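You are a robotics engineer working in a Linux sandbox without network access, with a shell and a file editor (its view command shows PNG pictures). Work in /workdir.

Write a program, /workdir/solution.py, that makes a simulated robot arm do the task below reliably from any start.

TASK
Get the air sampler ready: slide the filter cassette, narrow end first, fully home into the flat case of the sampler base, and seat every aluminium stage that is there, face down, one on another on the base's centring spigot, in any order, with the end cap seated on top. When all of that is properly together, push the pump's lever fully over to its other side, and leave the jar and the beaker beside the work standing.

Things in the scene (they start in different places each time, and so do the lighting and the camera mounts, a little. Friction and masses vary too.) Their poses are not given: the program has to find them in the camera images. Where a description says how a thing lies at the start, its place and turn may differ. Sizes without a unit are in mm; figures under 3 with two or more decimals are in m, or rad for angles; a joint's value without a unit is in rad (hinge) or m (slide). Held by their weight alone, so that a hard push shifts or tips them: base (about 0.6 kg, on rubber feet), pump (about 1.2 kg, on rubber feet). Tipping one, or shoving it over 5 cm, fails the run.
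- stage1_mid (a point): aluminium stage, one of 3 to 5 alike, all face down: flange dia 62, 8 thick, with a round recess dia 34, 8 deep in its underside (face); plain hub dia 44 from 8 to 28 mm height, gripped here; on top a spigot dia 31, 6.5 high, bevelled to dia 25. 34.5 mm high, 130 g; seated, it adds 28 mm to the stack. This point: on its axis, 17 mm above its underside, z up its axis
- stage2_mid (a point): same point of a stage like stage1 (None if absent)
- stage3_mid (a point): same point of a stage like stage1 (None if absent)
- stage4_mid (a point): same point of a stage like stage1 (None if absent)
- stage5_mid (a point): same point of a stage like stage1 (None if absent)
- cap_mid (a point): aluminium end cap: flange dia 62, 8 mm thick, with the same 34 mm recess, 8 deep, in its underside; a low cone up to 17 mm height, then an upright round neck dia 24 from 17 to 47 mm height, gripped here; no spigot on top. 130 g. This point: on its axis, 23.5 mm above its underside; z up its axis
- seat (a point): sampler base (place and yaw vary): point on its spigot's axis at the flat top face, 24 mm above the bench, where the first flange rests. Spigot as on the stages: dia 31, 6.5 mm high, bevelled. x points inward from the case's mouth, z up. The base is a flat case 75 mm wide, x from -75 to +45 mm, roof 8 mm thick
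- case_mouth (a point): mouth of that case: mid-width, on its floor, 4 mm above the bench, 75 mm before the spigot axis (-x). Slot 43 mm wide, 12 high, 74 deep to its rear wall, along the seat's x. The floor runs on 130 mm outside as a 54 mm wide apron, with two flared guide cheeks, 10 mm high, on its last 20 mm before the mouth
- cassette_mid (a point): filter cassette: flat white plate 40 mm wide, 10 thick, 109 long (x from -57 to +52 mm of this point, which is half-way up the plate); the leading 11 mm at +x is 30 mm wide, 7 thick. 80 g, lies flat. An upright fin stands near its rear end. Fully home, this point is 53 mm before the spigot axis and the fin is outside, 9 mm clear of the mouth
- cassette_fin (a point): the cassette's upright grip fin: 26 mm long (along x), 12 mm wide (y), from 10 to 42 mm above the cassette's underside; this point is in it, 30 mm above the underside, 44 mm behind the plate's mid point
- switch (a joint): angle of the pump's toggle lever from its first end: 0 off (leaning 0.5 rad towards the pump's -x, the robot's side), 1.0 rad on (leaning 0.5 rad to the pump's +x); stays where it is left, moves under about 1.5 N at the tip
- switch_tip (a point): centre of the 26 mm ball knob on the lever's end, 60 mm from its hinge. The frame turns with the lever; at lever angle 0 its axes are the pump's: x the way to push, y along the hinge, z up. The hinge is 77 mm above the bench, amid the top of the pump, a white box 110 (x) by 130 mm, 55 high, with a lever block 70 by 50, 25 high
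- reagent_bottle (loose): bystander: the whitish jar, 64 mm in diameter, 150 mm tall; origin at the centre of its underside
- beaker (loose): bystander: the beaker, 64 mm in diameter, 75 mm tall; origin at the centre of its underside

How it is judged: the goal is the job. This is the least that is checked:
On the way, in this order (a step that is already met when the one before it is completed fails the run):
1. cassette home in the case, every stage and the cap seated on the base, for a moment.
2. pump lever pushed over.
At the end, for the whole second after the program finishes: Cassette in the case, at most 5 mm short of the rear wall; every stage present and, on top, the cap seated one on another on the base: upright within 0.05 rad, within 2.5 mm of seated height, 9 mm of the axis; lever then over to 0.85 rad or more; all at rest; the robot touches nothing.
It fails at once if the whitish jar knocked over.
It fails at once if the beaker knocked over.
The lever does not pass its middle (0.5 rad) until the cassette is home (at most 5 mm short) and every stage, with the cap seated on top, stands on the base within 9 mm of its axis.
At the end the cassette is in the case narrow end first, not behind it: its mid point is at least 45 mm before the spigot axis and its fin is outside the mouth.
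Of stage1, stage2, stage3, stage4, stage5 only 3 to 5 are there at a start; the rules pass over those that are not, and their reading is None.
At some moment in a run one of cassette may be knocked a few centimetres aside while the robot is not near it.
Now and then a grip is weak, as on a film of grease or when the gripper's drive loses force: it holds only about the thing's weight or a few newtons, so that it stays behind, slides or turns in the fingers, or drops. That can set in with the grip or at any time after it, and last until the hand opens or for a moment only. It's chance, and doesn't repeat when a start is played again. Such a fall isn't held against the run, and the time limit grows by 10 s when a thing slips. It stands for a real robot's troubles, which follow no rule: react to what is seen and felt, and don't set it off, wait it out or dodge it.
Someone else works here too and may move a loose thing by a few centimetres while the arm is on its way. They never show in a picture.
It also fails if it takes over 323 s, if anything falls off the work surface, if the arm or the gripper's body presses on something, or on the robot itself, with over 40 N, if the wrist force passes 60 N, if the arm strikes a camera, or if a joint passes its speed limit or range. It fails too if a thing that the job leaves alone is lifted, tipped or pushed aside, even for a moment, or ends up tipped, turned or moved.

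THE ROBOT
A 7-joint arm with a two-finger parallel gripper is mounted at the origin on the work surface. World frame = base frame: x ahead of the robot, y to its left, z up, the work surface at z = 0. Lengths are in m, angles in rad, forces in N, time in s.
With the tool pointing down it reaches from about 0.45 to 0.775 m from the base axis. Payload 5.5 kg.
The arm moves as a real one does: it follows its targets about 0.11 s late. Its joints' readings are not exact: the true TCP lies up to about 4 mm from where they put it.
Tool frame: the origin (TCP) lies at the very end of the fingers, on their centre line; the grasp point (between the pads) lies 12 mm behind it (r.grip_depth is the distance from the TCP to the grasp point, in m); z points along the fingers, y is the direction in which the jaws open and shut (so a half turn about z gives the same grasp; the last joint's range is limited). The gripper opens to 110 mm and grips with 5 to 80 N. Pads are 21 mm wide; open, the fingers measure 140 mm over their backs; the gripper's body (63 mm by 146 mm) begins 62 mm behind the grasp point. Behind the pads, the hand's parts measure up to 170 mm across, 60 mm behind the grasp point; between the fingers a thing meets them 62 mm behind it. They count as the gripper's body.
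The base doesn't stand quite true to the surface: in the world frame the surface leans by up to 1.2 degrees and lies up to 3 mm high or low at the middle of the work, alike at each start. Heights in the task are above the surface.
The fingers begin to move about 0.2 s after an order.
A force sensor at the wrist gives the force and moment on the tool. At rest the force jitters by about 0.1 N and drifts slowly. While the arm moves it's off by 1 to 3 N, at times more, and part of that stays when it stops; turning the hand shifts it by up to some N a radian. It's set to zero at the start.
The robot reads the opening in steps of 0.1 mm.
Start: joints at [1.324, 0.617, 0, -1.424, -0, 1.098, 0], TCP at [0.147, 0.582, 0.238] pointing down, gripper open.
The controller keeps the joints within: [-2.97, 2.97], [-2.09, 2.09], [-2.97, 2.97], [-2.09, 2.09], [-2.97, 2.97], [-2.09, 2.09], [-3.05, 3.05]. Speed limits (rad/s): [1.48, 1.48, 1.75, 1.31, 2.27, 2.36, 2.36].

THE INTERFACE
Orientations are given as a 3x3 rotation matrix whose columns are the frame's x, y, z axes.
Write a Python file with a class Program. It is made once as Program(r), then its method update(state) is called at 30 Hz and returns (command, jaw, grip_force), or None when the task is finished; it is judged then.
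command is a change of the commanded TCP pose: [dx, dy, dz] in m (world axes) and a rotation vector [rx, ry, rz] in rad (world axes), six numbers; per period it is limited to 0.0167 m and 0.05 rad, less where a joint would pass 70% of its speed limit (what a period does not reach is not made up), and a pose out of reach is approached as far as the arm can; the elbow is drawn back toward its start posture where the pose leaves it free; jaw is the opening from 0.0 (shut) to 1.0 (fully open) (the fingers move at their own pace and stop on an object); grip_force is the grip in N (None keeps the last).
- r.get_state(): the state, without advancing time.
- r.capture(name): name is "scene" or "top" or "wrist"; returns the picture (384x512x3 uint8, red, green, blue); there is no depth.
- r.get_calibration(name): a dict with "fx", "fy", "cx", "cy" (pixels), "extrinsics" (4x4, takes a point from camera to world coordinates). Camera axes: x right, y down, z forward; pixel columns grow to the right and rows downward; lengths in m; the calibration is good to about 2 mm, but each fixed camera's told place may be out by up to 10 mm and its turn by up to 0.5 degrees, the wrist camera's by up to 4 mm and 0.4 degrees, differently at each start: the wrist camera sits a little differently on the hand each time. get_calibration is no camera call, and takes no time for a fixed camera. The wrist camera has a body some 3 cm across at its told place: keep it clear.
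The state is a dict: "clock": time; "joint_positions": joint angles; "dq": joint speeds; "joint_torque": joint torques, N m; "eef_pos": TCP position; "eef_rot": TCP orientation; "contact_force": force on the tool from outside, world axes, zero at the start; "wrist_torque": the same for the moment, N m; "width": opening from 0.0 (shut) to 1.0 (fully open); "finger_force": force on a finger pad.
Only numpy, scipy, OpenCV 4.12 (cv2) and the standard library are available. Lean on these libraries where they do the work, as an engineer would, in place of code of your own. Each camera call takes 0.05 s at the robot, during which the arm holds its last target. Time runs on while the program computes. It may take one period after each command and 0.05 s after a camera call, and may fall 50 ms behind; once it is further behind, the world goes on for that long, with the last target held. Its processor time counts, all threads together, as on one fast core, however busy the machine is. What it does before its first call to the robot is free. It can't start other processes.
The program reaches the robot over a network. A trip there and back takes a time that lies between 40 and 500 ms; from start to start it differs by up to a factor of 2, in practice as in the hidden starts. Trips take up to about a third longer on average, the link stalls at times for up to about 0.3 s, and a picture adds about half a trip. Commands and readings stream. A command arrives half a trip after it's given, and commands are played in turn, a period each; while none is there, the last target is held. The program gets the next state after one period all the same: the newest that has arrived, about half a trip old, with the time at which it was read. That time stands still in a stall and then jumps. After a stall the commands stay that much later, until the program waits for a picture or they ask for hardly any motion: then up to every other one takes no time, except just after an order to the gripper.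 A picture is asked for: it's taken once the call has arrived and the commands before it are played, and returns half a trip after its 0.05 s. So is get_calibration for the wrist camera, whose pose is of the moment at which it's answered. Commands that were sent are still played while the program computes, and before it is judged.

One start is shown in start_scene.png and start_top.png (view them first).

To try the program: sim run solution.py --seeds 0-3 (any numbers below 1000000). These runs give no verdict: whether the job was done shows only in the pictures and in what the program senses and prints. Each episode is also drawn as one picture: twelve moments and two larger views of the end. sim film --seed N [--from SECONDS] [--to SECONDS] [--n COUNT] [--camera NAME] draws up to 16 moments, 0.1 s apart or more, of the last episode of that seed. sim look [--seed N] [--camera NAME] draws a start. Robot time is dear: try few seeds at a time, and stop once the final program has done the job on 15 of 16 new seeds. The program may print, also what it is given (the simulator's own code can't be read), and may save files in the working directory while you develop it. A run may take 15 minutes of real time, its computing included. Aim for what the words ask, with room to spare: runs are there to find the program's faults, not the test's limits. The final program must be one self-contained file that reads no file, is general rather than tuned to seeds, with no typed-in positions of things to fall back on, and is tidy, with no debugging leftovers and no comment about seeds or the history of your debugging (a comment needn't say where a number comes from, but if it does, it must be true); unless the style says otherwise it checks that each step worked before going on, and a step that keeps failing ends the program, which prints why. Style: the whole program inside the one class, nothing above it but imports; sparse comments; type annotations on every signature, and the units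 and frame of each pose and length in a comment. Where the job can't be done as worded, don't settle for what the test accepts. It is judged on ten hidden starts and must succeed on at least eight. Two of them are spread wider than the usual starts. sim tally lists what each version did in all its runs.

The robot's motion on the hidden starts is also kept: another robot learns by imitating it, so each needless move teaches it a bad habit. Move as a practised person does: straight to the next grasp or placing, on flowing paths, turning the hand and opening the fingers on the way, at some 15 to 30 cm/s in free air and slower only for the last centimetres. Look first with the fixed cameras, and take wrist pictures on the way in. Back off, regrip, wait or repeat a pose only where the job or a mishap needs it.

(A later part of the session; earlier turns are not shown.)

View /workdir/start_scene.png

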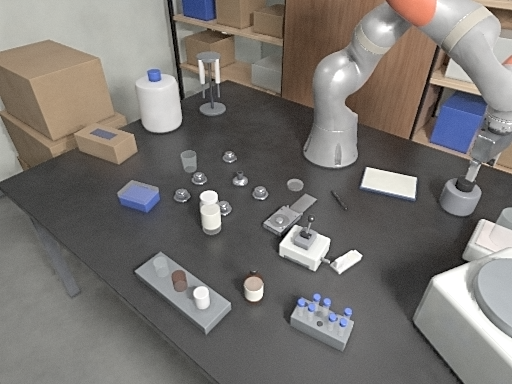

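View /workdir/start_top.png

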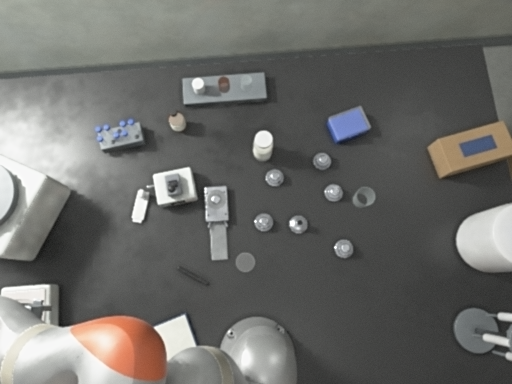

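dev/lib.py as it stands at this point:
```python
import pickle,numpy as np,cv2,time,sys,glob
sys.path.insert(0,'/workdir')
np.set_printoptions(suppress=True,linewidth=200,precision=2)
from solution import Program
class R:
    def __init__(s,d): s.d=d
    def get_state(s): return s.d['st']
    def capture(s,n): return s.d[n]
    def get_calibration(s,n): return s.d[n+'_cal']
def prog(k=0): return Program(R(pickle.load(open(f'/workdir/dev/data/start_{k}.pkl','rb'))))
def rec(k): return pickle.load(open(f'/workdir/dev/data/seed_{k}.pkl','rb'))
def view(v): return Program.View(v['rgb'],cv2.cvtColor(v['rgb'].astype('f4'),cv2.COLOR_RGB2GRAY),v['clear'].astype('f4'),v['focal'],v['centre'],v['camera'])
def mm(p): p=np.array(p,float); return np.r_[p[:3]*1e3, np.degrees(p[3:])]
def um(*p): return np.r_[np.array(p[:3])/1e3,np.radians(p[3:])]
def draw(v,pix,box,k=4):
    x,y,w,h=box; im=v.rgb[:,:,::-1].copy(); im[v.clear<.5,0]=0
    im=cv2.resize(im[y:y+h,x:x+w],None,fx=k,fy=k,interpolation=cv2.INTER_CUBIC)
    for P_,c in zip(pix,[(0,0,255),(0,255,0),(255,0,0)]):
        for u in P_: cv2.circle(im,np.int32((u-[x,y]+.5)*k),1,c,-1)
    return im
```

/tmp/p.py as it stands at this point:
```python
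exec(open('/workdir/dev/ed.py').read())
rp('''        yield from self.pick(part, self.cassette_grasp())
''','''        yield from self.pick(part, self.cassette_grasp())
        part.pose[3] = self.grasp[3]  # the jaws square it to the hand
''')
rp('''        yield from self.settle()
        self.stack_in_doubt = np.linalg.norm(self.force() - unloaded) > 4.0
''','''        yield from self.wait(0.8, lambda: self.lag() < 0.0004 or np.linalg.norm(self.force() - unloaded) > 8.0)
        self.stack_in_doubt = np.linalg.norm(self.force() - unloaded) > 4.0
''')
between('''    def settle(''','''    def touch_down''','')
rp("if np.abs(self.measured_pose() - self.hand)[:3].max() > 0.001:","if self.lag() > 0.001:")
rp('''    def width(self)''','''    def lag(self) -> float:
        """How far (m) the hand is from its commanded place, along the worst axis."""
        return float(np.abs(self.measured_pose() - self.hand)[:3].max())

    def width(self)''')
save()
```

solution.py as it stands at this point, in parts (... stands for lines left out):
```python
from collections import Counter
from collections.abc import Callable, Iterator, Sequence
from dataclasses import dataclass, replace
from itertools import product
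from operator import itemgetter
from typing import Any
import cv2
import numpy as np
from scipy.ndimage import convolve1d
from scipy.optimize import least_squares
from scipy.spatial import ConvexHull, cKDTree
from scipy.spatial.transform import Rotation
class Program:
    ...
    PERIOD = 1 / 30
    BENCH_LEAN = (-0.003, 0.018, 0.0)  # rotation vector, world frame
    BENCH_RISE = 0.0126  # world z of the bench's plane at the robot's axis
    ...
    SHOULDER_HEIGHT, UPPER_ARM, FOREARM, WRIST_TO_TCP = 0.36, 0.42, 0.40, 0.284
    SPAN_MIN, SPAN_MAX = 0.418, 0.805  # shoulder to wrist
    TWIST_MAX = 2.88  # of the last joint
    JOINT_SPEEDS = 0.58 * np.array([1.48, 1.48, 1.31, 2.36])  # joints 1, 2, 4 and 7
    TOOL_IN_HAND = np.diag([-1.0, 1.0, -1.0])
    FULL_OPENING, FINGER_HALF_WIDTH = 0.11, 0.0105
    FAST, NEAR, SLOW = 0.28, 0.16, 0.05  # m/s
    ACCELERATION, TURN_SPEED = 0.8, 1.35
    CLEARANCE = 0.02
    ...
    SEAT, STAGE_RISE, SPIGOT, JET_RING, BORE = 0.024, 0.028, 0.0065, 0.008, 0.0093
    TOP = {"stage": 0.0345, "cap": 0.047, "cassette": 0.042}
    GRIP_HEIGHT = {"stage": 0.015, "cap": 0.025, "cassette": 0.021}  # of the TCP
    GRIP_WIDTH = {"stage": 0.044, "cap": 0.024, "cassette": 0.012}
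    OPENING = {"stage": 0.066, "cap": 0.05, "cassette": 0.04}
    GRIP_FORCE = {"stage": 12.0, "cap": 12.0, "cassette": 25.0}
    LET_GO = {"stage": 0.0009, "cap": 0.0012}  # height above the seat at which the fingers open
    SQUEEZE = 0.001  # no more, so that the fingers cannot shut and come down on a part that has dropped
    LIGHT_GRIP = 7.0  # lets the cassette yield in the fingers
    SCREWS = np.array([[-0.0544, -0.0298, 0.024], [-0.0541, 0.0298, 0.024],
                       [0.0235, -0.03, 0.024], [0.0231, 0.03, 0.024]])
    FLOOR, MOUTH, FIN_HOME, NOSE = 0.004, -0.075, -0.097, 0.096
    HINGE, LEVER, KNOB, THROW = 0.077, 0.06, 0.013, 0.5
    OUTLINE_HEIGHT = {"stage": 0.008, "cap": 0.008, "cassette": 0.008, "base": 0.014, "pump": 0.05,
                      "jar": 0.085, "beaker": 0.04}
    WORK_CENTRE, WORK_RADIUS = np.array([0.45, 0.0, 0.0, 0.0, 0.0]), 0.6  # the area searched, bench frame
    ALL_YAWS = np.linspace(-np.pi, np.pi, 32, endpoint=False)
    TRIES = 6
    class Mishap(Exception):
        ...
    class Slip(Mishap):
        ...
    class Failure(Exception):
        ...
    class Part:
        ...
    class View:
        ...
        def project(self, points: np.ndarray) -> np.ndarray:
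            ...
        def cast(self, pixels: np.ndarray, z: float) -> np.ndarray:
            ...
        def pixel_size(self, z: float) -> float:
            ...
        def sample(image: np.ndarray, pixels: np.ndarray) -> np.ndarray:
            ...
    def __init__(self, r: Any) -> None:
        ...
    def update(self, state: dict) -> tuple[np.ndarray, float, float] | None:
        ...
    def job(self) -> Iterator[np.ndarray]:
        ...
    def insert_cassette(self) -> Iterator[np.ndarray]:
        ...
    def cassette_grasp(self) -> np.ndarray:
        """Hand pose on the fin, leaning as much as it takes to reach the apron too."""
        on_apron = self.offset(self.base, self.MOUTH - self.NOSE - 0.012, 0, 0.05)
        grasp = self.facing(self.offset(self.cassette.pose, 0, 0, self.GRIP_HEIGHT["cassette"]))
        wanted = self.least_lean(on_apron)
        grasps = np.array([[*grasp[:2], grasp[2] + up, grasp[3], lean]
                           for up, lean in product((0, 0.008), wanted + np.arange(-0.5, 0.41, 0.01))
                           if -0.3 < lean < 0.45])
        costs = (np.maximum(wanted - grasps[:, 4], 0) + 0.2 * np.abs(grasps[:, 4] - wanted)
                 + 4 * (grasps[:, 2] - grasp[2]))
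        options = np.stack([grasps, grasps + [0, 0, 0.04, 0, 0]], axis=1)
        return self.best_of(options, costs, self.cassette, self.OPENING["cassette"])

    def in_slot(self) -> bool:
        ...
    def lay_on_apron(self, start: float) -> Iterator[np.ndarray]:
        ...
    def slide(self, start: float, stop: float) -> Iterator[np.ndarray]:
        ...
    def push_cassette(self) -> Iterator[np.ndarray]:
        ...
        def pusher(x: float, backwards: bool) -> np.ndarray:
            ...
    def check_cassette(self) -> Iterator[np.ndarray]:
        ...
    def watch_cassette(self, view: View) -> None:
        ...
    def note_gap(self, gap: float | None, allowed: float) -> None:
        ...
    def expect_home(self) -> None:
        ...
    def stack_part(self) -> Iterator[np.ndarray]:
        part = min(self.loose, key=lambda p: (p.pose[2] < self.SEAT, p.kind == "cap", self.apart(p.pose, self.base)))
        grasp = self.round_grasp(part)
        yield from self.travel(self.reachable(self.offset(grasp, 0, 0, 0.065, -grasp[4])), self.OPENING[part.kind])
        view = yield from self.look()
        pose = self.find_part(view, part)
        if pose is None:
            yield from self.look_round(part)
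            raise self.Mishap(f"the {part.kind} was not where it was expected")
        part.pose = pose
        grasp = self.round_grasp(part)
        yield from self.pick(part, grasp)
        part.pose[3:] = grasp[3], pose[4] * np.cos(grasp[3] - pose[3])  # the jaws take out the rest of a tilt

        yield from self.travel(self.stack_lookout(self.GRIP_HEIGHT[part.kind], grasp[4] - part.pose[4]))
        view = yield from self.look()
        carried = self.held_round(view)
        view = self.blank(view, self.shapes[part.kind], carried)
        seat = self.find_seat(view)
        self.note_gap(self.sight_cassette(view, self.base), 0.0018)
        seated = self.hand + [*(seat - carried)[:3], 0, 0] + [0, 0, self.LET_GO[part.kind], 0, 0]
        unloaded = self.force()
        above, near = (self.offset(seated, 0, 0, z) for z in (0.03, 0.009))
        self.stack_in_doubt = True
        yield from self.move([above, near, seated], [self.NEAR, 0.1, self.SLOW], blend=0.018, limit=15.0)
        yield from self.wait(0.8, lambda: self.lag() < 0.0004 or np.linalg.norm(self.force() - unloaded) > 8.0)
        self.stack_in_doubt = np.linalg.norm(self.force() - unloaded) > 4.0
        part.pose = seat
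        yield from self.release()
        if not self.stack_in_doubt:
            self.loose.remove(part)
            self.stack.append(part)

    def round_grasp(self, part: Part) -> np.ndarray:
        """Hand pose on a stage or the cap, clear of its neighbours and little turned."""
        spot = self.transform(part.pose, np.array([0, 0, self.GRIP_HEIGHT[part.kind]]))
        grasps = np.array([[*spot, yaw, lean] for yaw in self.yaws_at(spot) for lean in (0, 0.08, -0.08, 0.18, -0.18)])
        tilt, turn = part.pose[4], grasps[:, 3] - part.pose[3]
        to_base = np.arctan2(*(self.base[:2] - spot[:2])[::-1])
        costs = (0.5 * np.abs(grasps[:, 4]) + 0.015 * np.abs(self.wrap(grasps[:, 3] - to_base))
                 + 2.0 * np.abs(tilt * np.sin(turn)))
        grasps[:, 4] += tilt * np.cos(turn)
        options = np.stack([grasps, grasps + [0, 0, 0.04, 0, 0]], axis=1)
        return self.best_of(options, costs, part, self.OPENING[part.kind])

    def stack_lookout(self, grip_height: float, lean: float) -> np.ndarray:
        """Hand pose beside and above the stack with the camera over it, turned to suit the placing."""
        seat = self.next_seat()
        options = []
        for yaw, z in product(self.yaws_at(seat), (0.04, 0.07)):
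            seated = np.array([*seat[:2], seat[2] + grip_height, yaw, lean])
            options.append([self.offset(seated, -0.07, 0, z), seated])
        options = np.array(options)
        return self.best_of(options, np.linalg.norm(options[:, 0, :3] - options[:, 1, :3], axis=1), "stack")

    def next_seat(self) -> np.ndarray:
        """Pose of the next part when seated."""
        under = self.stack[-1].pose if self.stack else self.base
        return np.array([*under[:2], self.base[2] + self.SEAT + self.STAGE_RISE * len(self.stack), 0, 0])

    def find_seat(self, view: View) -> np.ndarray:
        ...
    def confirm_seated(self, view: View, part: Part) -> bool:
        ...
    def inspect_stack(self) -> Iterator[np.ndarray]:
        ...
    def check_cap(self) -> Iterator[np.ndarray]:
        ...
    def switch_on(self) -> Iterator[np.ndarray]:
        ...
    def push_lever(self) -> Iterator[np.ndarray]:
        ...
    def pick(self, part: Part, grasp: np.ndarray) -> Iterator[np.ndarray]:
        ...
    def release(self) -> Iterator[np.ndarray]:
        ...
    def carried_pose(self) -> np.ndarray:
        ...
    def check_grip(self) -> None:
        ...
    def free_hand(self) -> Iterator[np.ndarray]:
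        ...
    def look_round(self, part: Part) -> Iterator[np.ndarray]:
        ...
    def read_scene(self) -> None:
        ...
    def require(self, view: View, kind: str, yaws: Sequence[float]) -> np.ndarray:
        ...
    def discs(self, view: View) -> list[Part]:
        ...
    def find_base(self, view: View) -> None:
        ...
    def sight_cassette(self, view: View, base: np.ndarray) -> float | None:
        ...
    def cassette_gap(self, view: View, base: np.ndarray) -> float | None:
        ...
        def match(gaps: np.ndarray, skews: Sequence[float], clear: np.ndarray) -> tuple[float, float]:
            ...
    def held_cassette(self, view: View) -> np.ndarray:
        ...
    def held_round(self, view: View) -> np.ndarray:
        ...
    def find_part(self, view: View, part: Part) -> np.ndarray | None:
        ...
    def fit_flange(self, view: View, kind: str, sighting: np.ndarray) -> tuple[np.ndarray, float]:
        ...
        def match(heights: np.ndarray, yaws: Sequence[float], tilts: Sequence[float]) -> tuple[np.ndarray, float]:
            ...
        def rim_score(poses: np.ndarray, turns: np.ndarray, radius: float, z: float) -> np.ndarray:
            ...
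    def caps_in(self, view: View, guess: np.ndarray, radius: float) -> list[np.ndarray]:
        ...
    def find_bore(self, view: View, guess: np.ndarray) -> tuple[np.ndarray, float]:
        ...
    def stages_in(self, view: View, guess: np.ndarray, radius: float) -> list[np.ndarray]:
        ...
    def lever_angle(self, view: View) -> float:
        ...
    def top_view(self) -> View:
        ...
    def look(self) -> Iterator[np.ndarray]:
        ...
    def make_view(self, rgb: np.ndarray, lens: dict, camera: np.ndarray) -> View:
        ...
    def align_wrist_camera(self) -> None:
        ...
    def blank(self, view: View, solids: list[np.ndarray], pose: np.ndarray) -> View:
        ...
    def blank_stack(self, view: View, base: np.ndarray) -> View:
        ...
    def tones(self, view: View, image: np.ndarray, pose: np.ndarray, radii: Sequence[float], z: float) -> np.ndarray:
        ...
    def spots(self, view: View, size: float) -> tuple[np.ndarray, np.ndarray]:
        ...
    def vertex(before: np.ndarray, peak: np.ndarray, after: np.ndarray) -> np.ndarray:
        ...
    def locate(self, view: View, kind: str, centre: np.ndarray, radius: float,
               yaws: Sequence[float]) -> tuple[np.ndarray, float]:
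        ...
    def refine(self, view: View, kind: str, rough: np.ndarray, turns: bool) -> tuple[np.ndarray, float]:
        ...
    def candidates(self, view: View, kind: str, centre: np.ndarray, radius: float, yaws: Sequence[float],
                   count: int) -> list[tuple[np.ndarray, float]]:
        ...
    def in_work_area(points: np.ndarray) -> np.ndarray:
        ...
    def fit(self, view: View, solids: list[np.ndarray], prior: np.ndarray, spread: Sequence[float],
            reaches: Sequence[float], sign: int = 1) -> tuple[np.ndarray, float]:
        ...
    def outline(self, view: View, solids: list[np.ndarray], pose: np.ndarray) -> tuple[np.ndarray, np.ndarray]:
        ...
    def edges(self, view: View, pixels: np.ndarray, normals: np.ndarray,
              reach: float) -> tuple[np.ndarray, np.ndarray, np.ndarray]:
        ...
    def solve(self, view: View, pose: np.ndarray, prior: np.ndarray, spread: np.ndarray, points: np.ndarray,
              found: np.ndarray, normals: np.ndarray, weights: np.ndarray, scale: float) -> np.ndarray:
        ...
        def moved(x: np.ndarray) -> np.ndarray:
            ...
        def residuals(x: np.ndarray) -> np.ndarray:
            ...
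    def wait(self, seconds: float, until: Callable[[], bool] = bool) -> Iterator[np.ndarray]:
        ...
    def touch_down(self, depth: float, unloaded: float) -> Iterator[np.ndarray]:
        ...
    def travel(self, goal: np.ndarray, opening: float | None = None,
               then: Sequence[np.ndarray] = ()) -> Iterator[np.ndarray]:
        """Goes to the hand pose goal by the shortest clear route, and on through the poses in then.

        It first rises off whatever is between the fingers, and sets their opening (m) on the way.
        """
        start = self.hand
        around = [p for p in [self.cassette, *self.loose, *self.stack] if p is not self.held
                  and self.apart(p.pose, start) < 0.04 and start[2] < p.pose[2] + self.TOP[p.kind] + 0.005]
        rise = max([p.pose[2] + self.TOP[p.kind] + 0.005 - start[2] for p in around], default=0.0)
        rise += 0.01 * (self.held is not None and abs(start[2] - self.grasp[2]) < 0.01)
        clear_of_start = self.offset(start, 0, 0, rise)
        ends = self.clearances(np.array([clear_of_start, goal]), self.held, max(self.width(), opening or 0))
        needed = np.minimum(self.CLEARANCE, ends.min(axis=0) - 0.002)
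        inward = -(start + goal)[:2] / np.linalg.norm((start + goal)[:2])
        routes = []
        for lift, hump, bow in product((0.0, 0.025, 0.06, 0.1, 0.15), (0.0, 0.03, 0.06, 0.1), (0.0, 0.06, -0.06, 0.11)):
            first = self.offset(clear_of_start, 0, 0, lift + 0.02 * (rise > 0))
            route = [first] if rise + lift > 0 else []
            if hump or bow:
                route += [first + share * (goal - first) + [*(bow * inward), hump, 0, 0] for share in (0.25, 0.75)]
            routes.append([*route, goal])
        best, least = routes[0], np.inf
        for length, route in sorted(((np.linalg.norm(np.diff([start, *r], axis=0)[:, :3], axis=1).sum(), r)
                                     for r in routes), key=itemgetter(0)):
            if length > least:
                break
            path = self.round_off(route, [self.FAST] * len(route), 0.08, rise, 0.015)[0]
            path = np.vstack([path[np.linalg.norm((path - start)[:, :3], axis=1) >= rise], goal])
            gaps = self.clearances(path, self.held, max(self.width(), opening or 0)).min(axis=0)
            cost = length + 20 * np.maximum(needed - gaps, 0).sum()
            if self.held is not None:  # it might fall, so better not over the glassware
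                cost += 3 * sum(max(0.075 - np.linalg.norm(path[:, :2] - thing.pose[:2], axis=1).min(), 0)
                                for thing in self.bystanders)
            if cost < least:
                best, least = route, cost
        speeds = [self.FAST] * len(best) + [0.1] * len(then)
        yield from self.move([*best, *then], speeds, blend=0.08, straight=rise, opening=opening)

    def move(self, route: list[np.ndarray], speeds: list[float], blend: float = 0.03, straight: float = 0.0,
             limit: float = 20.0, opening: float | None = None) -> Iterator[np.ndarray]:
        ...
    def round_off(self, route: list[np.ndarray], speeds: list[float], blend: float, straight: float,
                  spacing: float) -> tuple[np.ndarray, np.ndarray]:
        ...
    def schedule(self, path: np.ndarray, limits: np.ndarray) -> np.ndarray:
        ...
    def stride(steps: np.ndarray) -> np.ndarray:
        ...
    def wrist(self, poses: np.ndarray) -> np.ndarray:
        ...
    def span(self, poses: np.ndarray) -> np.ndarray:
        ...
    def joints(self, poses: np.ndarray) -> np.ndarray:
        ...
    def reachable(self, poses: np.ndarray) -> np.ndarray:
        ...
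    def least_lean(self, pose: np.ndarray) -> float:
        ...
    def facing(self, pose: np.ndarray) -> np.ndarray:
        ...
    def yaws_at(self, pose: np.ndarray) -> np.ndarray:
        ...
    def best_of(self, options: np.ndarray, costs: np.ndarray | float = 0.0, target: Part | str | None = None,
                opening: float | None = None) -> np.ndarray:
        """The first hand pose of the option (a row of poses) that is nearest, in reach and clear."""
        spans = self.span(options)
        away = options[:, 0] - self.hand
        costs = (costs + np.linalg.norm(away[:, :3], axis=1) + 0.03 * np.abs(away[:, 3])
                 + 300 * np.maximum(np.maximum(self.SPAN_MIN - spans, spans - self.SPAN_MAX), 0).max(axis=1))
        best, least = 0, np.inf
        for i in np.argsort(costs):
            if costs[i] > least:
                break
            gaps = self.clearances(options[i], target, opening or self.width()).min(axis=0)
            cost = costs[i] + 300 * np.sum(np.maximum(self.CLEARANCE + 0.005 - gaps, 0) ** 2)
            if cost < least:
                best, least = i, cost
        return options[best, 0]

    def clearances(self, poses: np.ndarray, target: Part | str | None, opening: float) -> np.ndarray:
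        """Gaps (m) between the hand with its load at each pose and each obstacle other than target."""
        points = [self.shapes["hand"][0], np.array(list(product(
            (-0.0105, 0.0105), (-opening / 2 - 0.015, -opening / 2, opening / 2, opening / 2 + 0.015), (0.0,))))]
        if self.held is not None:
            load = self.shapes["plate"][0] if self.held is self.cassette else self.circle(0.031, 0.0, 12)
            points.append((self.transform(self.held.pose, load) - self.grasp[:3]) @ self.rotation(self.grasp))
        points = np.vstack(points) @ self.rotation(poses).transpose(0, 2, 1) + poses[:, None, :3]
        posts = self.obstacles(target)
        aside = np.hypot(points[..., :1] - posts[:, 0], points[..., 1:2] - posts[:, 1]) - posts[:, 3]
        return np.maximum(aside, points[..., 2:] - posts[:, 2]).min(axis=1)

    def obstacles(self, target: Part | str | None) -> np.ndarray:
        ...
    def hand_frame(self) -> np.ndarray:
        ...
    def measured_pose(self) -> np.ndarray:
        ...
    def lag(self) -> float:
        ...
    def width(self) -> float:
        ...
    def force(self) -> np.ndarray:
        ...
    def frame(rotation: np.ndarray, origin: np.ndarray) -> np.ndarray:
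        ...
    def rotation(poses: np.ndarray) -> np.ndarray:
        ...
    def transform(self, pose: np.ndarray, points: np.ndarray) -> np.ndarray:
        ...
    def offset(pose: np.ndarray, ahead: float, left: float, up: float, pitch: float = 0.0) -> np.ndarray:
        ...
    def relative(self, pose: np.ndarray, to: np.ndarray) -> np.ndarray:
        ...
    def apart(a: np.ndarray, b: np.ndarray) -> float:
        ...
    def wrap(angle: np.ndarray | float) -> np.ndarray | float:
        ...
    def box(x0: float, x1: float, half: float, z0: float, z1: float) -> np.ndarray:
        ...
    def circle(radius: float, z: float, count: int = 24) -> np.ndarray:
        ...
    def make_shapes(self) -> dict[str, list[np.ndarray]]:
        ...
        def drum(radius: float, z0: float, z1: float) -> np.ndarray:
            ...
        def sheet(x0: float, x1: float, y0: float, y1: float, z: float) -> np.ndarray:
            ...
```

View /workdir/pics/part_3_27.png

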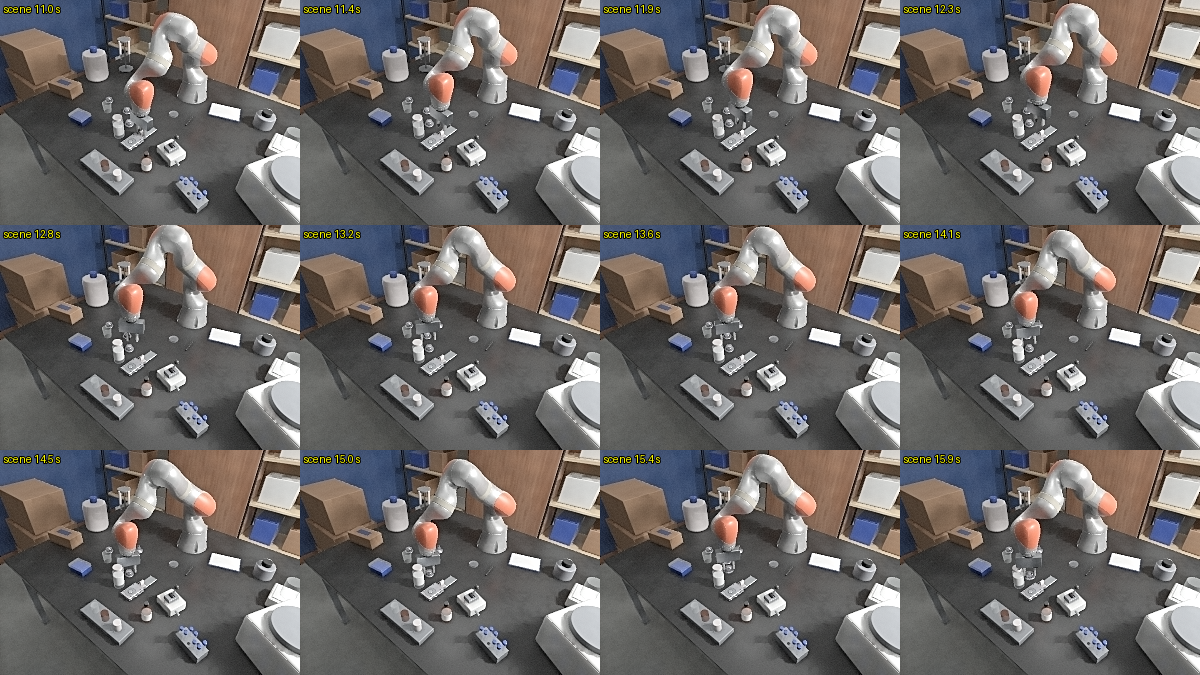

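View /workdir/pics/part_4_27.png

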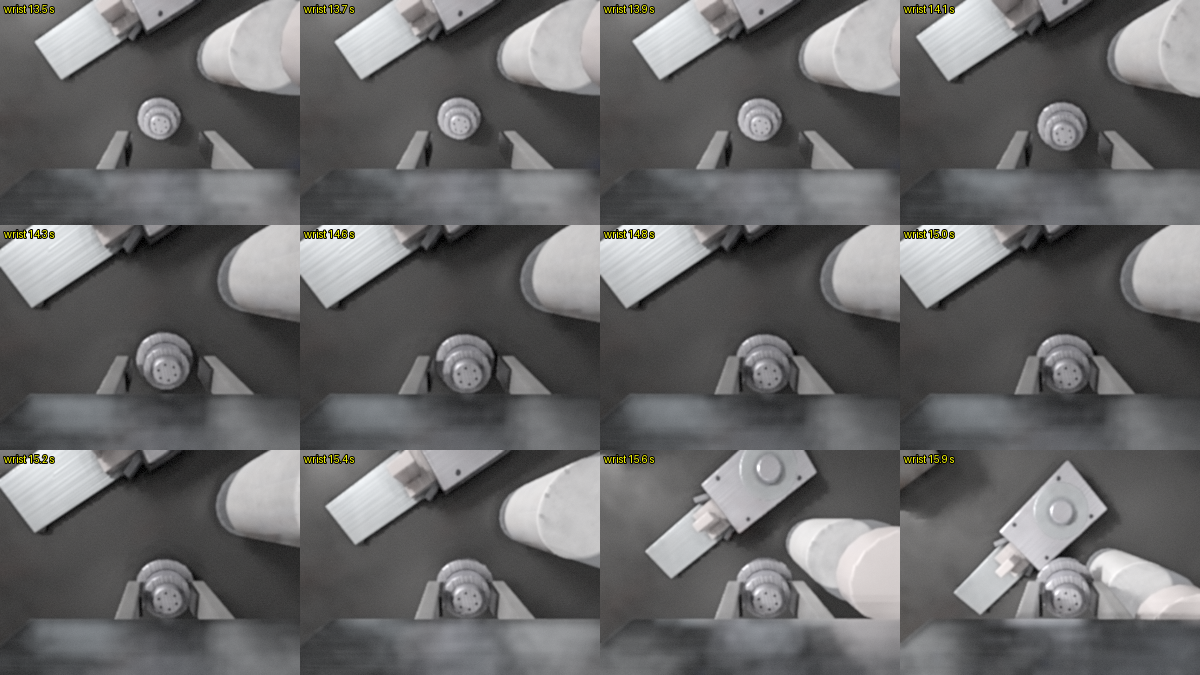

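```bash
cd /workdir; sim look --seed 27 --camera top; cd dev; cat > dry.py <<'P'
from lib import *
class D(Program):
    def look(s): 
        yield s.hand
    def measured_pose(s): return s.hand
    def width(s): return max(s.opening,s.GRIP_WIDTH[s.held.kind]) if s.held else (s.opening if s.run else .11)
    run=False
    def force(s): return np.zeros(3)
    def read_scene(s):
        super().read_scene(); s.run=True
        s.locate=lambda v,k,c,*a:(c,1.); s.blank=lambda v,*a:v
    def find_base(s,v):pass
    def held_cassette(s,v): return s.carried_pose()
    held_round=held_cassette
    def cassette_gap(s,v,b): return 0.
    sight_cassette=cassette_gap
    def find_part(s,v,p): return p.pose
    def confirm_seated(s,v,p): return True
    n=0
    def lever_angle(s,v): s.n+=1; return s.n-1
    def touch_down(s,d,u): yield s.hand
    def pick(s,part,grasp):
        above = np.array([*grasp[:2], min(s.hand[2] - 0.005, grasp[2] + 0.055), *grasp[3:]])
        if np.abs(grasp - s.hand)[3:].max() > 0.4: yield from s.travel(above)
        yield from s.move([above,grasp],[.16,.1],blend=.02)
        s.held,s.grasp,s.held_width=part,s.hand,s.GRIP_WIDTH[part.kind];s.opening=s.held_width-.001
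def dry(k,tweak=None,verbose=False):
    P=D(R(pickle.load(open(f'/workdir/dev/data/start_{k}.pkl','rb'))));out=[];cpu=0
    if tweak:
        old=P.read_scene
        def rs(): old(); tweak(P)
        P.read_scene=rs
    while True:
        t=time.process_time()
        try: P.hand=next(P.script)
        except StopIteration: break
        if out: cpu=max(cpu,time.process_time()-t)
        posts=P.obstacles(None);g=P.clearances(P.hand[None],None,P.width())[0]
        tall=np.zeros(len(posts),bool)
        for b in P.bystanders: tall|=np.linalg.norm(posts[:,:2]-b.pose[:2],axis=1)<1e-6
        pump=np.linalg.norm(posts[:,:2]-P.pump[:2],axis=1)<.05
        out.append([*P.hand,g[tall].min(),g[pump].min() if P.n==0 else 1,P.held is not None,len(P.stack)])
    return P,np.array(out),cpu
if __name__=='__main__':
    import io,contextlib
    for k in range(64):
        with contextlib.redirect_stdout(io.StringIO()): P,L,cpu=dry(k)
        i=L[:,5].argmin();j=L[:,6].argmin()
        print(k,f"T {len(L)/30:.0f} len {np.linalg.norm(np.diff(L[:,:3],axis=0),axis=1).sum():.2f} cpu {cpu:.2f} glass {L[i,5]*1e3:.0f} pump {L[j,6]*1e3:.0f}",mm(L[i,:5]).round(),L[i,7:],'<<<<' if min(L[i,5],L[j,6])<.015 else '')
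P
python3 dry.py
```

```text
picture: /workdir/pics/look_7.png
Traceback (most recent call last):
  File "/workdir/dev/dry.py", line 47, in <module>
    with contextlib.redirect_stdout(io.StringIO()): P,L,cpu=dry(k)
                                                            ~~~^^^
  File "/workdir/dev/dry.py", line 28, in dry
    P=D(R(pickle.load(open(f'/workdir/dev/data/start_{k}.pkl','rb'))));out=[];cpu=0
  File "/workdir/solution.py", line 109, in __init__
    self.hand = self.measured_pose()
                ~~~~~~~~~~~~~~~~~~^^
  File "/workdir/dev/dry.py", line 5, in measured_pose
    def measured_pose(s): return s.hand
                                 ^^^^^^
AttributeError: 'D' object has no attribute 'hand'
```

```bash
cd /workdir/dev; sed -i 's/def measured_pose(s): return s.hand/def measured_pose(s): return s.hand if s.run else super().measured_pose()/' dry.py; python3 dry.py; python3 - <<'P'
import cv2,pickle,numpy as np
im=cv2.imread('/workdir/pics/look_7.png');im=cv2.resize(im,(512,384))[:,:,::-1].astype(float)
d=[np.abs(pickle.load(open(f'/workdir/dev/data/start_{k}.pkl','rb'))['top']-im).mean() for k in range(64)];print(np.argsort(d)[:2],np.sort(d)[:2])
P
```

```text
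0 T 47 len 7.17 cpu 0.12 glass 8 pump 22 [ 626. -164.   83.   78.    0.] [0. 1.] <<<<
1 T 46 len 6.96 cpu 0.05 glass 12 pump 20 [ 449. -381.   15.   77.    0.] [0. 3.] <<<<
2 T 43 len 5.96 cpu 0.06 glass 12 pump 21 [ 568. -149.   43.   85.    0.] [0. 5.] <<<<
3 T 47 len 7.20 cpu 0.03 glass 20 pump 20 [ 546. -340.   52.   50.    0.] [1. 5.] 
4 T 37 len 5.55 cpu 0.08 glass 1 pump 20 [676.  -2.  77.  35.   0.] [1. 0.] <<<<
5 T 41 len 6.55 cpu 0.14 glass 7 pump 19 [692. -23.  85.  25.   0.] [1. 0.] <<<<
6 T 49 len 7.72 cpu 0.29 glass 9 pump 18 [ 614. -107.   85.  -93.    0.] [0. 0.] <<<<
7 T 42 len 6.03 cpu 0.03 glass 9 pump 21 [566. -98.  85. 102.   0.] [1. 0.] <<<<
8 T 40 len 6.12 cpu 0.02 glass 12 pump 20 [623.  -6.  86.  81.   0.] [1. 0.] <<<<
9 T 37 len 5.88 cpu 0.08 glass 12 pump 18 [ 453. -369.   15.   34.    0.] [0. 1.] <<<<
10 T 39 len 5.84 cpu 0.02 glass 21 pump 20 [603. -66. 137.  96.   0.] [0. 4.] 
11 T 37 len 6.07 cpu 0.14 glass 20 pump 18 [509. -65.  98.  37.   0.] [0. 2.] 
12 T 37 len 5.72 cpu 0.14 glass 23 pump 19 [705.  93.  40.  37.   0.] [1. 0.] 
13 T 38 len 5.71 cpu 0.31 glass 11 pump 20 [617. -77.  87.  80.   0.] [1. 1.] <<<<
14 T 44 len 6.47 cpu 0.20 glass 10 pump 19 [ 654. -257.   78.  113.    0.] [1. 5.] <<<<
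15 T 38 len 6.06 cpu 0.13 glass 9 pump 17 [ 582. -207.   41.   20.    0.] [1. 1.] <<<<
16 T 43 len 5.90 cpu 0.08 glass 19 pump 22 [ 456. -411.   94.   17.    0.] [0. 3.] 
17 T 44 len 6.48 cpu 0.11 glass 12 pump 22 [ 492. -252.   15.   72.    0.] [0. 2.] <<<<
18 T 50 len 7.51 cpu 0.43 glass 12 pump 21 [ 611. -218.   88.  -52.    0.] [0. 1.] <<<<
19 T 46 len 7.42 cpu 0.03 glass 20 pump 21 [510.  36.  98.  26.   0.] [1. 0.] 
20 T 41 len 5.90 cpu 0.45 glass 4 pump 20 [ 567. -126.   80.   44.    0.] [0. 0.] <<<<
21 T 42 len 6.36 cpu 0.41 glass 13 pump 18 [586.   9.  89.  94.   0.] [1. 0.] <<<<
22 T 33 len 4.53 cpu 0.08 glass 15 pump 21 [ 527. -106.  135.   80.    0.] [1. 1.] <<<<
23 T 36 len 5.08 cpu 0.30 glass 11 pump 18 [ 608. -266.   87.  -68.    0.] [0. 1.] <<<<
24 T 35 len 5.36 cpu 0.08 glass -4 pump 18 [695. -16.  72.  41.   0.] [1. 0.] <<<<
25 T 44 len 6.43 cpu 0.03 glass 18 pump 21 [ 564. -338.   50.   57.    0.] [1. 5.] 
26 T 34 len 4.77 cpu 0.15 glass 16 pump 19 [ 590. -248.   92.  102.    0.] [0. 1.] 
27 T 35 len 5.18 cpu 0.10 glass 5 pump 21 [ 498. -211.   81.   94.    0.] [0. 1.] <<<<
28 T 45 len 7.05 cpu 0.07 glass 20 pump 20 [561. -23. 112.  57.   0.] [0. 1.] 
29 T 33 len 4.85 cpu 0.11 glass 17 pump 19 [ 550. -103.  134.   62.    0.] [1. 2.] 
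30 T 47 len 7.29 cpu 0.06 glass 3 pump 20 [646.  70.  80.  40.   0.] [1. 0.] <<<<
31 T 40 len 6.12 cpu 0.07 glass 8 pump 20 [ 624. -154.   79.   88.    0.] [1. 1.] <<<<
32 T 43 len 6.51 cpu 0.10 glass 21 pump 20 [ 453. -236.   95.   67.    0.] [0. 1.] 
33 T 42 len 6.71 cpu 0.07 glass 15 pump 20 [659. -71.  15.  19.   0.] [0. 0.] <<<<
34 T 47 len 6.67 cpu 0.23 glass -2 pump 11 [592. -30.  71.  39.   0.] [1. 0.] <<<<
35 T 36 len 5.06 cpu 0.02 glass 19 pump 21 [ 501. -223.   97.   85.    0.] [1. 1.] 
36 T 37 len 5.89 cpu 0.04 glass 24 pump 19 [ 546. -166.  100.   49.    0.] [1. 1.] 
37 T 48 len 7.39 cpu 0.22 glass 12 pump 21 [ 573. -295.   43.   48.    0.] [1. 3.] <<<<
38 T 48 len 7.35 cpu 0.17 glass 18 pump 19 [ 527. -275.   92.   94.    0.] [0. 2.] 
39 T 40 len 5.90 cpu 0.03 glass 24 pump 20 [570. -94. 102.  45.   0.] [0. 2.] 
40 T 51 len 7.98 cpu 0.29 glass 19 pump 13 [ 521. -126.   93.   95.    0.] [1. 5.] <<<<
41 T 41 len 6.46 cpu 0.03 glass 22 pump 13 [ 576. -336.   20.   38.    0.] [0. 2.] <<<<
42 T 34 len 5.27 cpu 0.19 glass -2 pump 18 [649.  14.  74.  37.   0.] [1. 0.] <<<<
43 T 49 len 7.59 cpu 0.10 glass 14 pump 21 [665.  71.  48. -26.   0.] [1. 0.] <<<<
44 T 43 len 6.23 cpu 0.06 glass 6 pump 21 [ 641. -138.   82.  100.    0.] [0. 1.] <<<<
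45 T 39 len 5.61 cpu 0.05 glass -1 pump 20 [629.   7.  78.  78.  -5.] [1. 0.] <<<<
46 T 37 len 5.53 cpu 0.27 glass 12 pump 22 [ 654. -324.   15.  112.    0.] [0. 1.] <<<<
47 T 31 len 4.18 cpu 0.03 glass 9 pump 20 [ 579. -101.   81.   43.    0.] [1. 3.] <<<<
48 T 40 len 6.20 cpu 0.23 glass 17 pump 22 [ 607. -238.  161. -104.    0.] [0. 1.] 
49 T 49 len 7.47 cpu 0.52 glass 8 pump 21 [ 613. -100.  138.   86.    0.] [1. 2.] <<<<
50 T 40 len 5.62 cpu 0.03 glass 11 pump 22 [ 519. -240.   86.   38.    0.] [0. 4.] <<<<
51 T 42 len 6.48 cpu 0.17 glass 16 pump 16 [ 577. -109.   47.    2.    0.] [0. 0.] 
52 T 36 len 4.89 cpu 0.04 glass 15 pump 19 [529. -18.  54.  34.   0.] [1. 0.] 
53 T 40 len 5.94 cpu 0.35 glass 8 pump 21 [ 510. -224.   84.   40.    0.] [0. 1.] <<<<
54 T 49 len 8.14 cpu 0.39 glass 15 pump 20 [559. 101.  88.  37.   0.] [1. 0.] 
55 T 49 len 7.55 cpu 0.11 glass 20 pump 16 [ 437. -445.   95.   33.    0.] [0. 4.] 
56 T 39 len 5.81 cpu 0.03 glass 18 pump 21 [530.  -1.  96.  67.   0.] [1. 0.] 
57 T 40 len 5.26 cpu 0.11 glass 19 pump 21 [ 419. -307.  109. -117.    0.] [1. 3.] 
58 T 34 len 5.20 cpu 0.04 glass 30 pump 19 [ 568. -438.   30.   42.    0.] [0. 2.] 
59 T 38 len 5.28 cpu 0.10 glass 20 pump 14 [ 465. -402.   94.   69.    0.] [1. 3.] <<<<
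60 T 35 len 5.12 cpu 0.28 glass 11 pump 18 [ 573. -139.  176.  -49.    0.] [1. 0.] <<<<
61 T 44 len 6.33 cpu 0.02 glass 13 pump 18 [ 561. -206.   79.  124.    0.] [0. 2.] <<<<
62 T 33 len 4.53 cpu 0.03 glass 8 pump 21 [587. -44.  53.  40.   0.] [1. 0.] <<<<
63 T 47 len 7.52 cpu 0.08 glass 21 pump 21 [471. -86.  99. 120.   0.] [1. 2.] 
[24 17] [ 1.72627089 20.81674873]
```

```bash
cd /workdir/dev; cat > dry2.py <<'P'
from dry import *
class E(D):
    def travel(s,goal,opening=None,then=()):
        st=s.hand;pts=[]
        for p in super().travel(goal,opening,then): pts.append(p); yield p
        pts=np.array(pts);posts=s.obstacles(s.held);tall=np.zeros(len(posts),bool)
        for b in s.bystanders: tall|=np.linalg.norm(posts[:,:2]-b.pose[:2],axis=1)<1e-6
        g=s.clearances(pts,s.held,s.width())[:,tall].min(1)
        if g.min()<.016: print('   ',mm(st).round(),mm(goal).round(),f'start {g[0]*1e3:.0f} min {g.min()*1e3:.0f} at {g.argmin()/len(g):.2f} end {g[-1]*1e3:.0f} zmax {pts[:,2].max()*1e3:.0f} held {s.held is not None}')
import dry as M;M.D=E
for k in map(int,sys.argv[1:]):
    P,L,c=dry(k);print(k,'base',mm(P.base).round(),[(b.kind,mm(b.pose)[:2].round()) for b in P.bystanders])
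P
python3 dry2.py 24 4 34 42 45 30 20 0 6 27 49 | grep -v Done
```

```text
    [621.   1.  95.  -4.   0.] [ 583. -139.   80.   56.    0.] start 26 min 15 at 0.79 end 18 zmax 118 held False
    [ 583. -139.   15.   56.    0.] [655. -51.  79.  41.   0.] start 18 min -3 at 0.65 end 1 zmax 95 held True
    [708.  -5.  40.  41.   0.] [ 495. -246.   80.   41.    0.] start 11 min 7 at 0.17 end 57 zmax 105 held False
    [708.  -5. 134.  26.   0.] [708.  -5. 183.  26.   0.] start 15 min 15 at 0.00 end 33 zmax 183 held False
24 base [708.  -5.  -0.  -4.   0.] [('jar', array([ 697., -112.])), ('bottle', array([769., 181.])), ('beaker', array([ 582., -358.])), ('beaker', array([784., 186.]))]
    [ 651. -267.   15.   20.    0.] [630. -34. 109.  35.   0.] start 30 min 15 at 0.82 end 17 zmax 124 held True
    [687.   6.  40.  35.   0.] [ 367. -209.   80.   35.    0.] start 12 min 9 at 0.15 end 117 zmax 105 held False
    [ 367. -209.   15.   35.    0.] [630. -34. 107.  35.   0.] start 117 min 15 at 0.70 end 17 zmax 107 held True
    [687.   6.  68.  35.   0.] [ 463. -487.   80.   35.    0.] start 12 min 12 at 0.00 end 110 zmax 175 held False
    [ 463. -487.   15.   35.    0.] [630. -34. 135.  35.   0.] start 60 min 15 at 0.86 end 17 zmax 135 held True
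4 base [687.   6.  -0. -10.   0.] [('jar', array([ 676., -112.])), ('bottle', array([789., 165.])), ('beaker', array([804., 170.])), ('beaker', array([ 570., -328.]))]
    [ 471. -104.   15.   24.    0.] [542. -70. 109.  39.   0.] start 29 min 3 at 0.46 end 5 zmax 109 held True
    [596. -26.  40.  39.   0.] [ 552. -224.   80.  -81.    0.] start 4 min 0 at 0.17 end 19 zmax 83 held False
    [ 552. -224.   15.  -81.    0.] [585.  43. 107. -81.   0.] start 15 min 15 at 0.00 end 75 zmax 199 held True
34 base [596. -26.  -0.  -6.   0.] [('jar', array([ 589., -131.])), ('bottle', array([785., 165.])), ('beaker', array([ 618., -306.])), ('beaker', array([805., 171.]))]
    [560.   8.  26.   7.   0.] [570.   9.  95.   7.   0.] start 13 min 12 at 0.57 end 17 zmax 95 held False
    [570.   9.  95.   7.   0.] [ 545. -161.   80.   -8.    0.] start 17 min 14 at 0.34 end 22 zmax 95 held False
    [ 545. -161.   15.   -8.    0.] [601. -22. 109.  37.   0.] start 22 min 3 at 0.97 end 3 zmax 109 held True
    [656.  20.  40.  37.   0.] [ 547. -274.   80.   37.    0.] start 5 min 1 at 0.56 end 83 zmax 155 held False
    [ 547. -274.   15.   37.    0.] [601. -22. 107.  37.   0.] start 83 min 3 at 0.85 end 3 zmax 107 held True
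    [656.  20.  68.  37.   0.] [ 415. -327.   80.   37.    0.] start 5 min 5 at 0.00 end 77 zmax 175 held False
    [656.  20. 134.  22.   0.] [656.  20. 183.  22.   0.] start 10 min 10 at 0.00 end 33 zmax 183 held False
42 base [656.  20.  -0.   7.   0.] [('jar', array([644., -84.])), ('bottle', array([776., 216.])), ('beaker', array([ 504., -461.]))]
    [545.  17.  95.   3.   0.] [ 627. -158.   80.   93.    0.] start 72 min 7 at 0.88 end 8 zmax 118 held False
    [ 627. -158.   15.   93.   -5.] [617. -47. 109.  78.  -5.] start 14 min 5 at 0.31 end 8 zmax 118 held True
    [632.  21.  40.  78.  -5.] [ 508. -147.   80.   78.    0.] start 11 min 10 at 0.22 end 83 zmax 127 held False
    [ 508. -147.   15.   78.    0.] [617. -47. 107.  78.   0.] start 83 min 8 at 0.97 end 8 zmax 107 held True
45 base [632.  21.  -0.   3.   0.] [('jar', array([693., -78.])), ('bottle', array([794., 128.])), ('beaker', array([ 473., -308.])), ('beaker', array([810., 131.]))]
    [660.  82.  40.  40.   0.] [ 567. -155.   80.   40.    0.] start 13 min 11 at 0.19 end 48 zmax 105 held False
    [ 567. -155.   15.   40.    0.] [620.  25. 107.  55.   0.] start 31 min 16 at 0.98 end 16 zmax 116 held True
    [ 643. -218.   15.   55.    0.] [620.  25. 135.  55.   0.] start 47 min 16 at 0.90 end 16 zmax 135 held True
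30 base [660.  82.  -0.  -5.   0.] [('jar', array([678., -44.])), ('bottle', array([751., 149.])), ('beaker', array([ 505., -377.])), ('beaker', array([765., 154.]))]
    [614.  -2.  26.   0.   0.] [624.  -1.  95.   0.   0.] start 20 min 15 at 0.75 end 17 zmax 95 held False
    [624.  -1.  95.   0.   0.] [ 565. -131.   80.   45.    0.] start 17 min 4 at 0.82 end 6 zmax 95 held False
    [ 565. -131.   15.   45.   -5.] [651. -36. 109.  30.  -5.] start 12 min 11 at 0.55 end 19 zmax 109 held True
20 base [711.  -1.  -0.   0.   0.] [('jar', array([ 668., -128.])), ('bottle', array([798., 138.])), ('beaker', array([ 475., -450.])), ('beaker', array([813., 141.]))]
    [618. 123.  40.  63.   0.] [ 633. -173.   80.   78.    0.] start 119 min 8 at 0.85 end 15 zmax 112 held False
    [ 633. -173.   15.   78.    0.] [604.  55. 107.  78.   0.] start 15 min 13 at 0.47 end 85 zmax 133 held True
0 base [618. 123.  -0. -12.   0.] [('jar', array([ 712., -105.])), ('beaker', array([ 601., -402.])), ('beaker', array([838., 186.]))]
    [556. 185.  95.  -6.   0.] [ 626. -118.   80.  -96.    0.] start 113 min 9 at 0.83 end 18 zmax 118 held False
    [ 626. -118.   15.  -96.    0.] [617. 110.  79.  69.   0.] start 15 min 15 at 0.00 end 54 zmax 154 held True
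    [ 483. -408.   15.   99.    0.] [653. 106. 191.  99.   0.] start 14 min 14 at 0.00 end 76 zmax 191 held True
6 base [643. 176.  -0.  -6.   0.] [('jar', array([667., -35.])), ('bottle', array([781., 173.])), ('beaker', array([ 556., -465.]))]
    [537.  59.  40. 109.   0.] [ 499. -213.   80.   94.    0.] start 105 min 5 at 0.92 end 7 zmax 112 held False
    [ 499. -213.   15.   94.   -5.] [543. -10. 107.  94.  -5.] start 13 min 12 at 0.22 end 50 zmax 140 held True
    [ 499. -311.   15.  124.    0.] [560.  -7. 135. 109.   0.] start 14 min 14 at 0.00 end 59 zmax 144 held True
27 base [537.  59.  -0.   4.   0.] [('jar', array([ 567., -133.])), ('bottle', array([746., 159.])), ('beaker', array([ 589., -339.]))]
    [573. -45.  26.  11.   0.] [583. -43.  95.  11.   0.] start 15 min 15 at 0.55 end 17 zmax 95 held False
    [ 545. -267.   15.   86.    0.] [664. -96. 135.  86.   0.] start 21 min 8 at 0.75 end 24 zmax 139 held True
49 base [669. -27.  -0.  11.   0.] [('jar', array([ 617., -175.])), ('bottle', array([795., 161.])), ('beaker', array([ 510., -401.])), ('beaker', array([811., 168.]))]
```

```bash
cd /workdir && cp solution.py dev/before_planner.py && cat > /tmp/p.py <<'P'
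exec(open('/workdir/dev/ed.py').read())
between('''        """Hand pose beside and above the stack''','''    def next_seat''','''        """Hand pose beside and above the stack, best with the camera over it, turned to suit the placing."""
        seat = self.next_seat()
        options, costs = [], []
        for yaw, side, z in product(self.yaws_at(seat), (0.0, -0.6, 0.6, -1.2, 1.2), (0.04, 0.07)):
            seated = np.array([*seat[:2], seat[2] + grip_height, yaw, lean])
            lookout = self.offset(seated, -0.07 * np.cos(side), 0.07 * np.sin(side), z)
            options.append([lookout, self.offset(seated, 0, 0, 0.03), seated])
            costs.append(np.linalg.norm((lookout - seated)[:3]) + 0.07 * abs(side))
        return self.best_of(np.array(options), np.array(costs), "stack")

''')
between('''        ends = self.clearances(np.array([clear_of_start''','''        speeds = [self.FAST] * len(best)''','''        width = max(self.width(), opening or 0)
        ends = np.array([clear_of_start, goal])
        end_gaps = self.clearances(ends, self.held, width)
        inward = -(start + goal)[:2] / np.linalg.norm((start + goal)[:2])
        routes = []
        for lift, drop, hump, bow in product((0.0, 0.025, 0.06, 0.1, 0.15), (0.0, 0.035, 0.07), (0.0, 0.04, 0.09),
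                                             (0.0, 0.06, -0.06, 0.11)):
            first, last = self.offset(clear_of_start, 0, 0, lift + 0.02 * (rise > 0)), self.offset(goal, 0, 0, drop)
            route = [first] if rise + lift > 0 else []
            if hump or bow:
                route += [first + share * (last - first) + [*(bow * inward), hump, 0, 0] for share in (0.25, 0.75)]
            routes.append([*route, last, goal] if drop else [*route, goal])
        best, least = routes[0], np.inf
        for length, route in sorted(((np.linalg.norm(np.diff([start, *r], axis=0)[:, :3], axis=1).sum(), r)
                                     for r in routes), key=itemgetter(0)):
            if length > least:
                break
            path = self.round_off(route, [self.FAST] * len(route), 0.08, rise, 0.015)[0]
            path = np.vstack([path[np.linalg.norm((path - start)[:, :3], axis=1) >= rise], goal])
            # A tight spot at either end is put up with only near that end.
            from_ends = np.linalg.norm((path - ends[:, None])[..., :3], axis=2)
            needed = np.minimum((end_gaps[:, None] - 0.002 + 0.08 * from_ends[..., None]).min(axis=0), self.CLEARANCE)
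            cost = length + 50 * np.maximum(needed - self.clearances(path, self.held, width), 0).max(axis=0).sum()
            if self.held is not None:  # it might fall, so better not over the glassware
                cost += 3 * sum(max(0.075 - np.linalg.norm(path[:, :2] - thing.pose[:2], axis=1).min(), 0)
                                for thing in self.bystanders)
            if cost < least:
                best, least = route, cost
''')
rp("cost = costs[i] + 300 * np.sum(np.maximum(self.CLEARANCE + 0.005 - gaps, 0) ** 2)","cost = costs[i] + np.sum(weights * np.maximum(self.CLEARANCE + 0.005 - gaps, 0) ** 2)")
rp('''        best, least = 0, np.inf
''','''        weights = np.where(self.obstacles(target)[:, 2] > 0.07, 2000, 300)  # tall things topple
        best, least = 0, np.inf
''')
rp('''        aside = np.hypot(points[..., :1] - posts[:, 0], points[..., 1:2] - posts[:, 1]) - posts[:, 3]
        return np.maximum(aside, points[..., 2:] - posts[:, 2]).min(axis=1)
''','''        gaps = np.full((len(poses), len(posts)), 0.1)
        at, near = np.nonzero((np.linalg.norm(poses[:, None, :2] - posts[:, :2], axis=2) < posts[:, 3] + 0.17)
                              & (poses[:, 2:3] < posts[:, 2] + 0.07))
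        offsets = points[at] - posts[near, None, :3]
        aside = np.hypot(offsets[..., 0], offsets[..., 1]) - posts[near, 3:]
        gaps[at, near] = np.maximum(aside, offsets[..., 2]).min(axis=1)
        return gaps
''')
rp('''"""Gaps (m) between the hand with its load at each pose and each obstacle other than target."""''','''"""Gaps (m) between the hand with its load at each pose and each obstacle but target; 0.1 if far."""''')
save()
P
python3 /tmp/p.py; cd dev; cat >> dry.py <<'P'
        S=globals().setdefault('S',[]);S.append([len(L)/30,np.linalg.norm(np.diff(L[:,:3],axis=0),axis=1).sum(),np.abs(np.diff(L[:,3])).sum(),cpu])
    print(np.mean(S,0),np.max(S,0))
P
python3 dry.py | grep -e '<<<' -e '^\['; cp ../solution.py /tmp/new.py; cp before_planner.py ../solution.py; python3 dry.py | tail -1; cp /tmp/new.py ../solution.py
```

```text
2 T 43 len 5.99 cpu 0.10 glass 13 pump 21 [ 568. -149.   88.  100.   -2.] [0. 5.] <<<<
4 T 37 len 5.58 cpu 0.20 glass 14 pump 20 [655. -13.  90.  65.   0.] [1. 0.] <<<<
5 T 41 len 6.56 cpu 0.21 glass 7 pump 20 [692. -23.  85.  25.   0.] [1. 0.] <<<<
7 T 45 len 6.18 cpu 0.27 glass 7 pump 21 [ 585.  -58.   85. -153.    0.] [1. 0.] <<<<
14 T 45 len 6.57 cpu 0.14 glass 9 pump 20 [626. -69.  85.  83.   0.] [1. 0.] <<<<
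20 T 44 len 6.02 cpu 0.12 glass 9 pump 20 [684.  -8.  85.  15.   5.] [1. 0.] <<<<
24 T 35 len 5.51 cpu 0.10 glass 4 pump 18 [686. -14.  83.  56.  -5.] [1. 0.] <<<<
27 T 35 len 5.12 cpu 0.09 glass 5 pump 21 [ 498. -210.   81.   95.    0.] [0. 1.] <<<<
29 T 33 len 4.90 cpu 0.10 glass 10 pump 20 [561. -61.  85.  77.   0.] [1. 0.] <<<<
30 T 47 len 7.30 cpu 0.09 glass 14 pump 20 [630.  60.  90.  70.   0.] [1. 0.] <<<<
31 T 43 len 6.16 cpu 0.08 glass 10 pump 20 [630.  13.  86.  74.   0.] [1. 0.] <<<<
34 T 46 len 6.76 cpu 0.28 glass 4 pump 11 [ 552. -224.   80.  114.   -0.] [0. 1.] <<<<
41 T 41 len 6.48 cpu 0.04 glass 22 pump 13 [ 542. -154.   86.   53.    0.] [1. 2.] <<<<
42 T 35 len 5.46 cpu 0.22 glass 7 pump 18 [634.  13.  83.  52.   0.] [1. 0.] <<<<
43 T 49 len 7.54 cpu 0.08 glass 10 pump 21 [645.  51.  86.  79.   0.] [1. 0.] <<<<
45 T 41 len 5.68 cpu 0.15 glass 14 pump 20 [615.  -7.  88.  93.   5.] [1. 0.] <<<<
48 T 41 len 6.26 cpu 0.17 glass 7 pump 22 [586. -64.  83.  49.   0.] [1. 0.] <<<<
50 T 44 len 5.79 cpu 0.08 glass 13 pump 20 [ 519. -240.   30. -157.    0.] [0. 4.] <<<<
53 T 40 len 5.94 cpu 0.17 glass 3 pump 21 [ 512. -232.   79.  130.    1.] [0. 1.] <<<<
59 T 38 len 5.30 cpu 0.04 glass 21 pump 14 [ 558. -144.   94.   59.    0.] [1. 2.] <<<<
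60 T 35 len 5.05 cpu 0.37 glass 12 pump 18 [614. -60.  85.  56.   5.] [1. 0.] <<<<
61 T 44 len 6.40 cpu 0.05 glass 13 pump 19 [ 561. -206.   80.  124.    0.] [0. 2.] <<<<
62 T 33 len 4.62 cpu 0.07 glass 7 pump 21 [595. -66.  83. 145.   0.] [1. 0.] <<<<
[41.72  6.22  8.38  0.12] [51.07  8.13 15.52  0.37]
[41.03  6.17  7.07  0.13] [51.03  8.14 16.04  0.64]
```

```bash
cd /workdir && cat > /tmp/p.py <<'P'
exec(open('/workdir/dev/ed.py').read())
rp('''        yield from self.travel(self.reachable(self.offset(grasp, 0, 0, 0.065, -grasp[4])), self.OPENING[part.kind])
''','''        lookout = np.array([*grasp[:2], grasp[2] + 0.065, grasp[3], np.clip(grasp[4], -0.18, 0.18)])
        yield from self.travel(self.reachable(lookout), self.OPENING[part.kind])
''')
rp('''        options = np.stack([grasps, grasps + [0, 0, 0.04, 0, 0]], axis=1)
        return self.best_of(options, costs, part,''','''        options = np.stack([grasps + [0, 0, up, 0, 0] for up in (0, 0.025, 0.05)], axis=1)
        return self.best_of(options, costs, part,''')
rp("options.append([lookout, self.offset(seated, 0, 0, 0.03), seated])","options.append([*np.linspace(lookout, self.offset(seated, 0, 0, 0.03), 5), seated])")
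rp("(0.0, -0.6, 0.6, -1.2, 1.2), (0.04, 0.07)):","(0.0, -0.6, 0.6, -1.2, 1.2), (0.04, 0.07)):")
save()
P
python3 /tmp/p.py; cd dev;python3 dry.py | grep -e '<<<' -e '^\['
```

```text
20 T 43 len 6.06 cpu 0.18 glass 15 pump 20 [622.  -2.  91.   0.   0.] [0. 0.] <<<<
29 T 33 len 4.99 cpu 0.16 glass 14 pump 19 [582. -42. 162.  17.   0.] [0. 4.] <<<<
34 T 46 len 6.81 cpu 0.35 glass 16 pump 11 [ 551. -223.   87.  114.  -10.] [1. 1.] <<<<
41 T 41 len 6.48 cpu 0.05 glass 22 pump 13 [ 542. -154.   86.   53.    0.] [1. 2.] <<<<
42 T 35 len 5.50 cpu 0.21 glass 12 pump 18 [656.  20. 162.  22.   0.] [0. 4.] <<<<
50 T 44 len 5.79 cpu 0.07 glass 13 pump 20 [ 519. -240.   30. -157.    0.] [0. 4.] <<<<
53 T 40 len 5.97 cpu 0.23 glass 13 pump 21 [ 517. -226.   84.  128.   10.] [0. 1.] <<<<
59 T 38 len 5.30 cpu 0.05 glass 21 pump 14 [ 558. -144.   94.   59.    0.] [1. 2.] <<<<
62 T 33 len 4.66 cpu 0.16 glass 14 pump 21 [577. -81.  74. 145.   0.] [1. 0.] <<<<
[41.71  6.22  8.46  0.14] [51.07  8.13 15.52  0.61]
```

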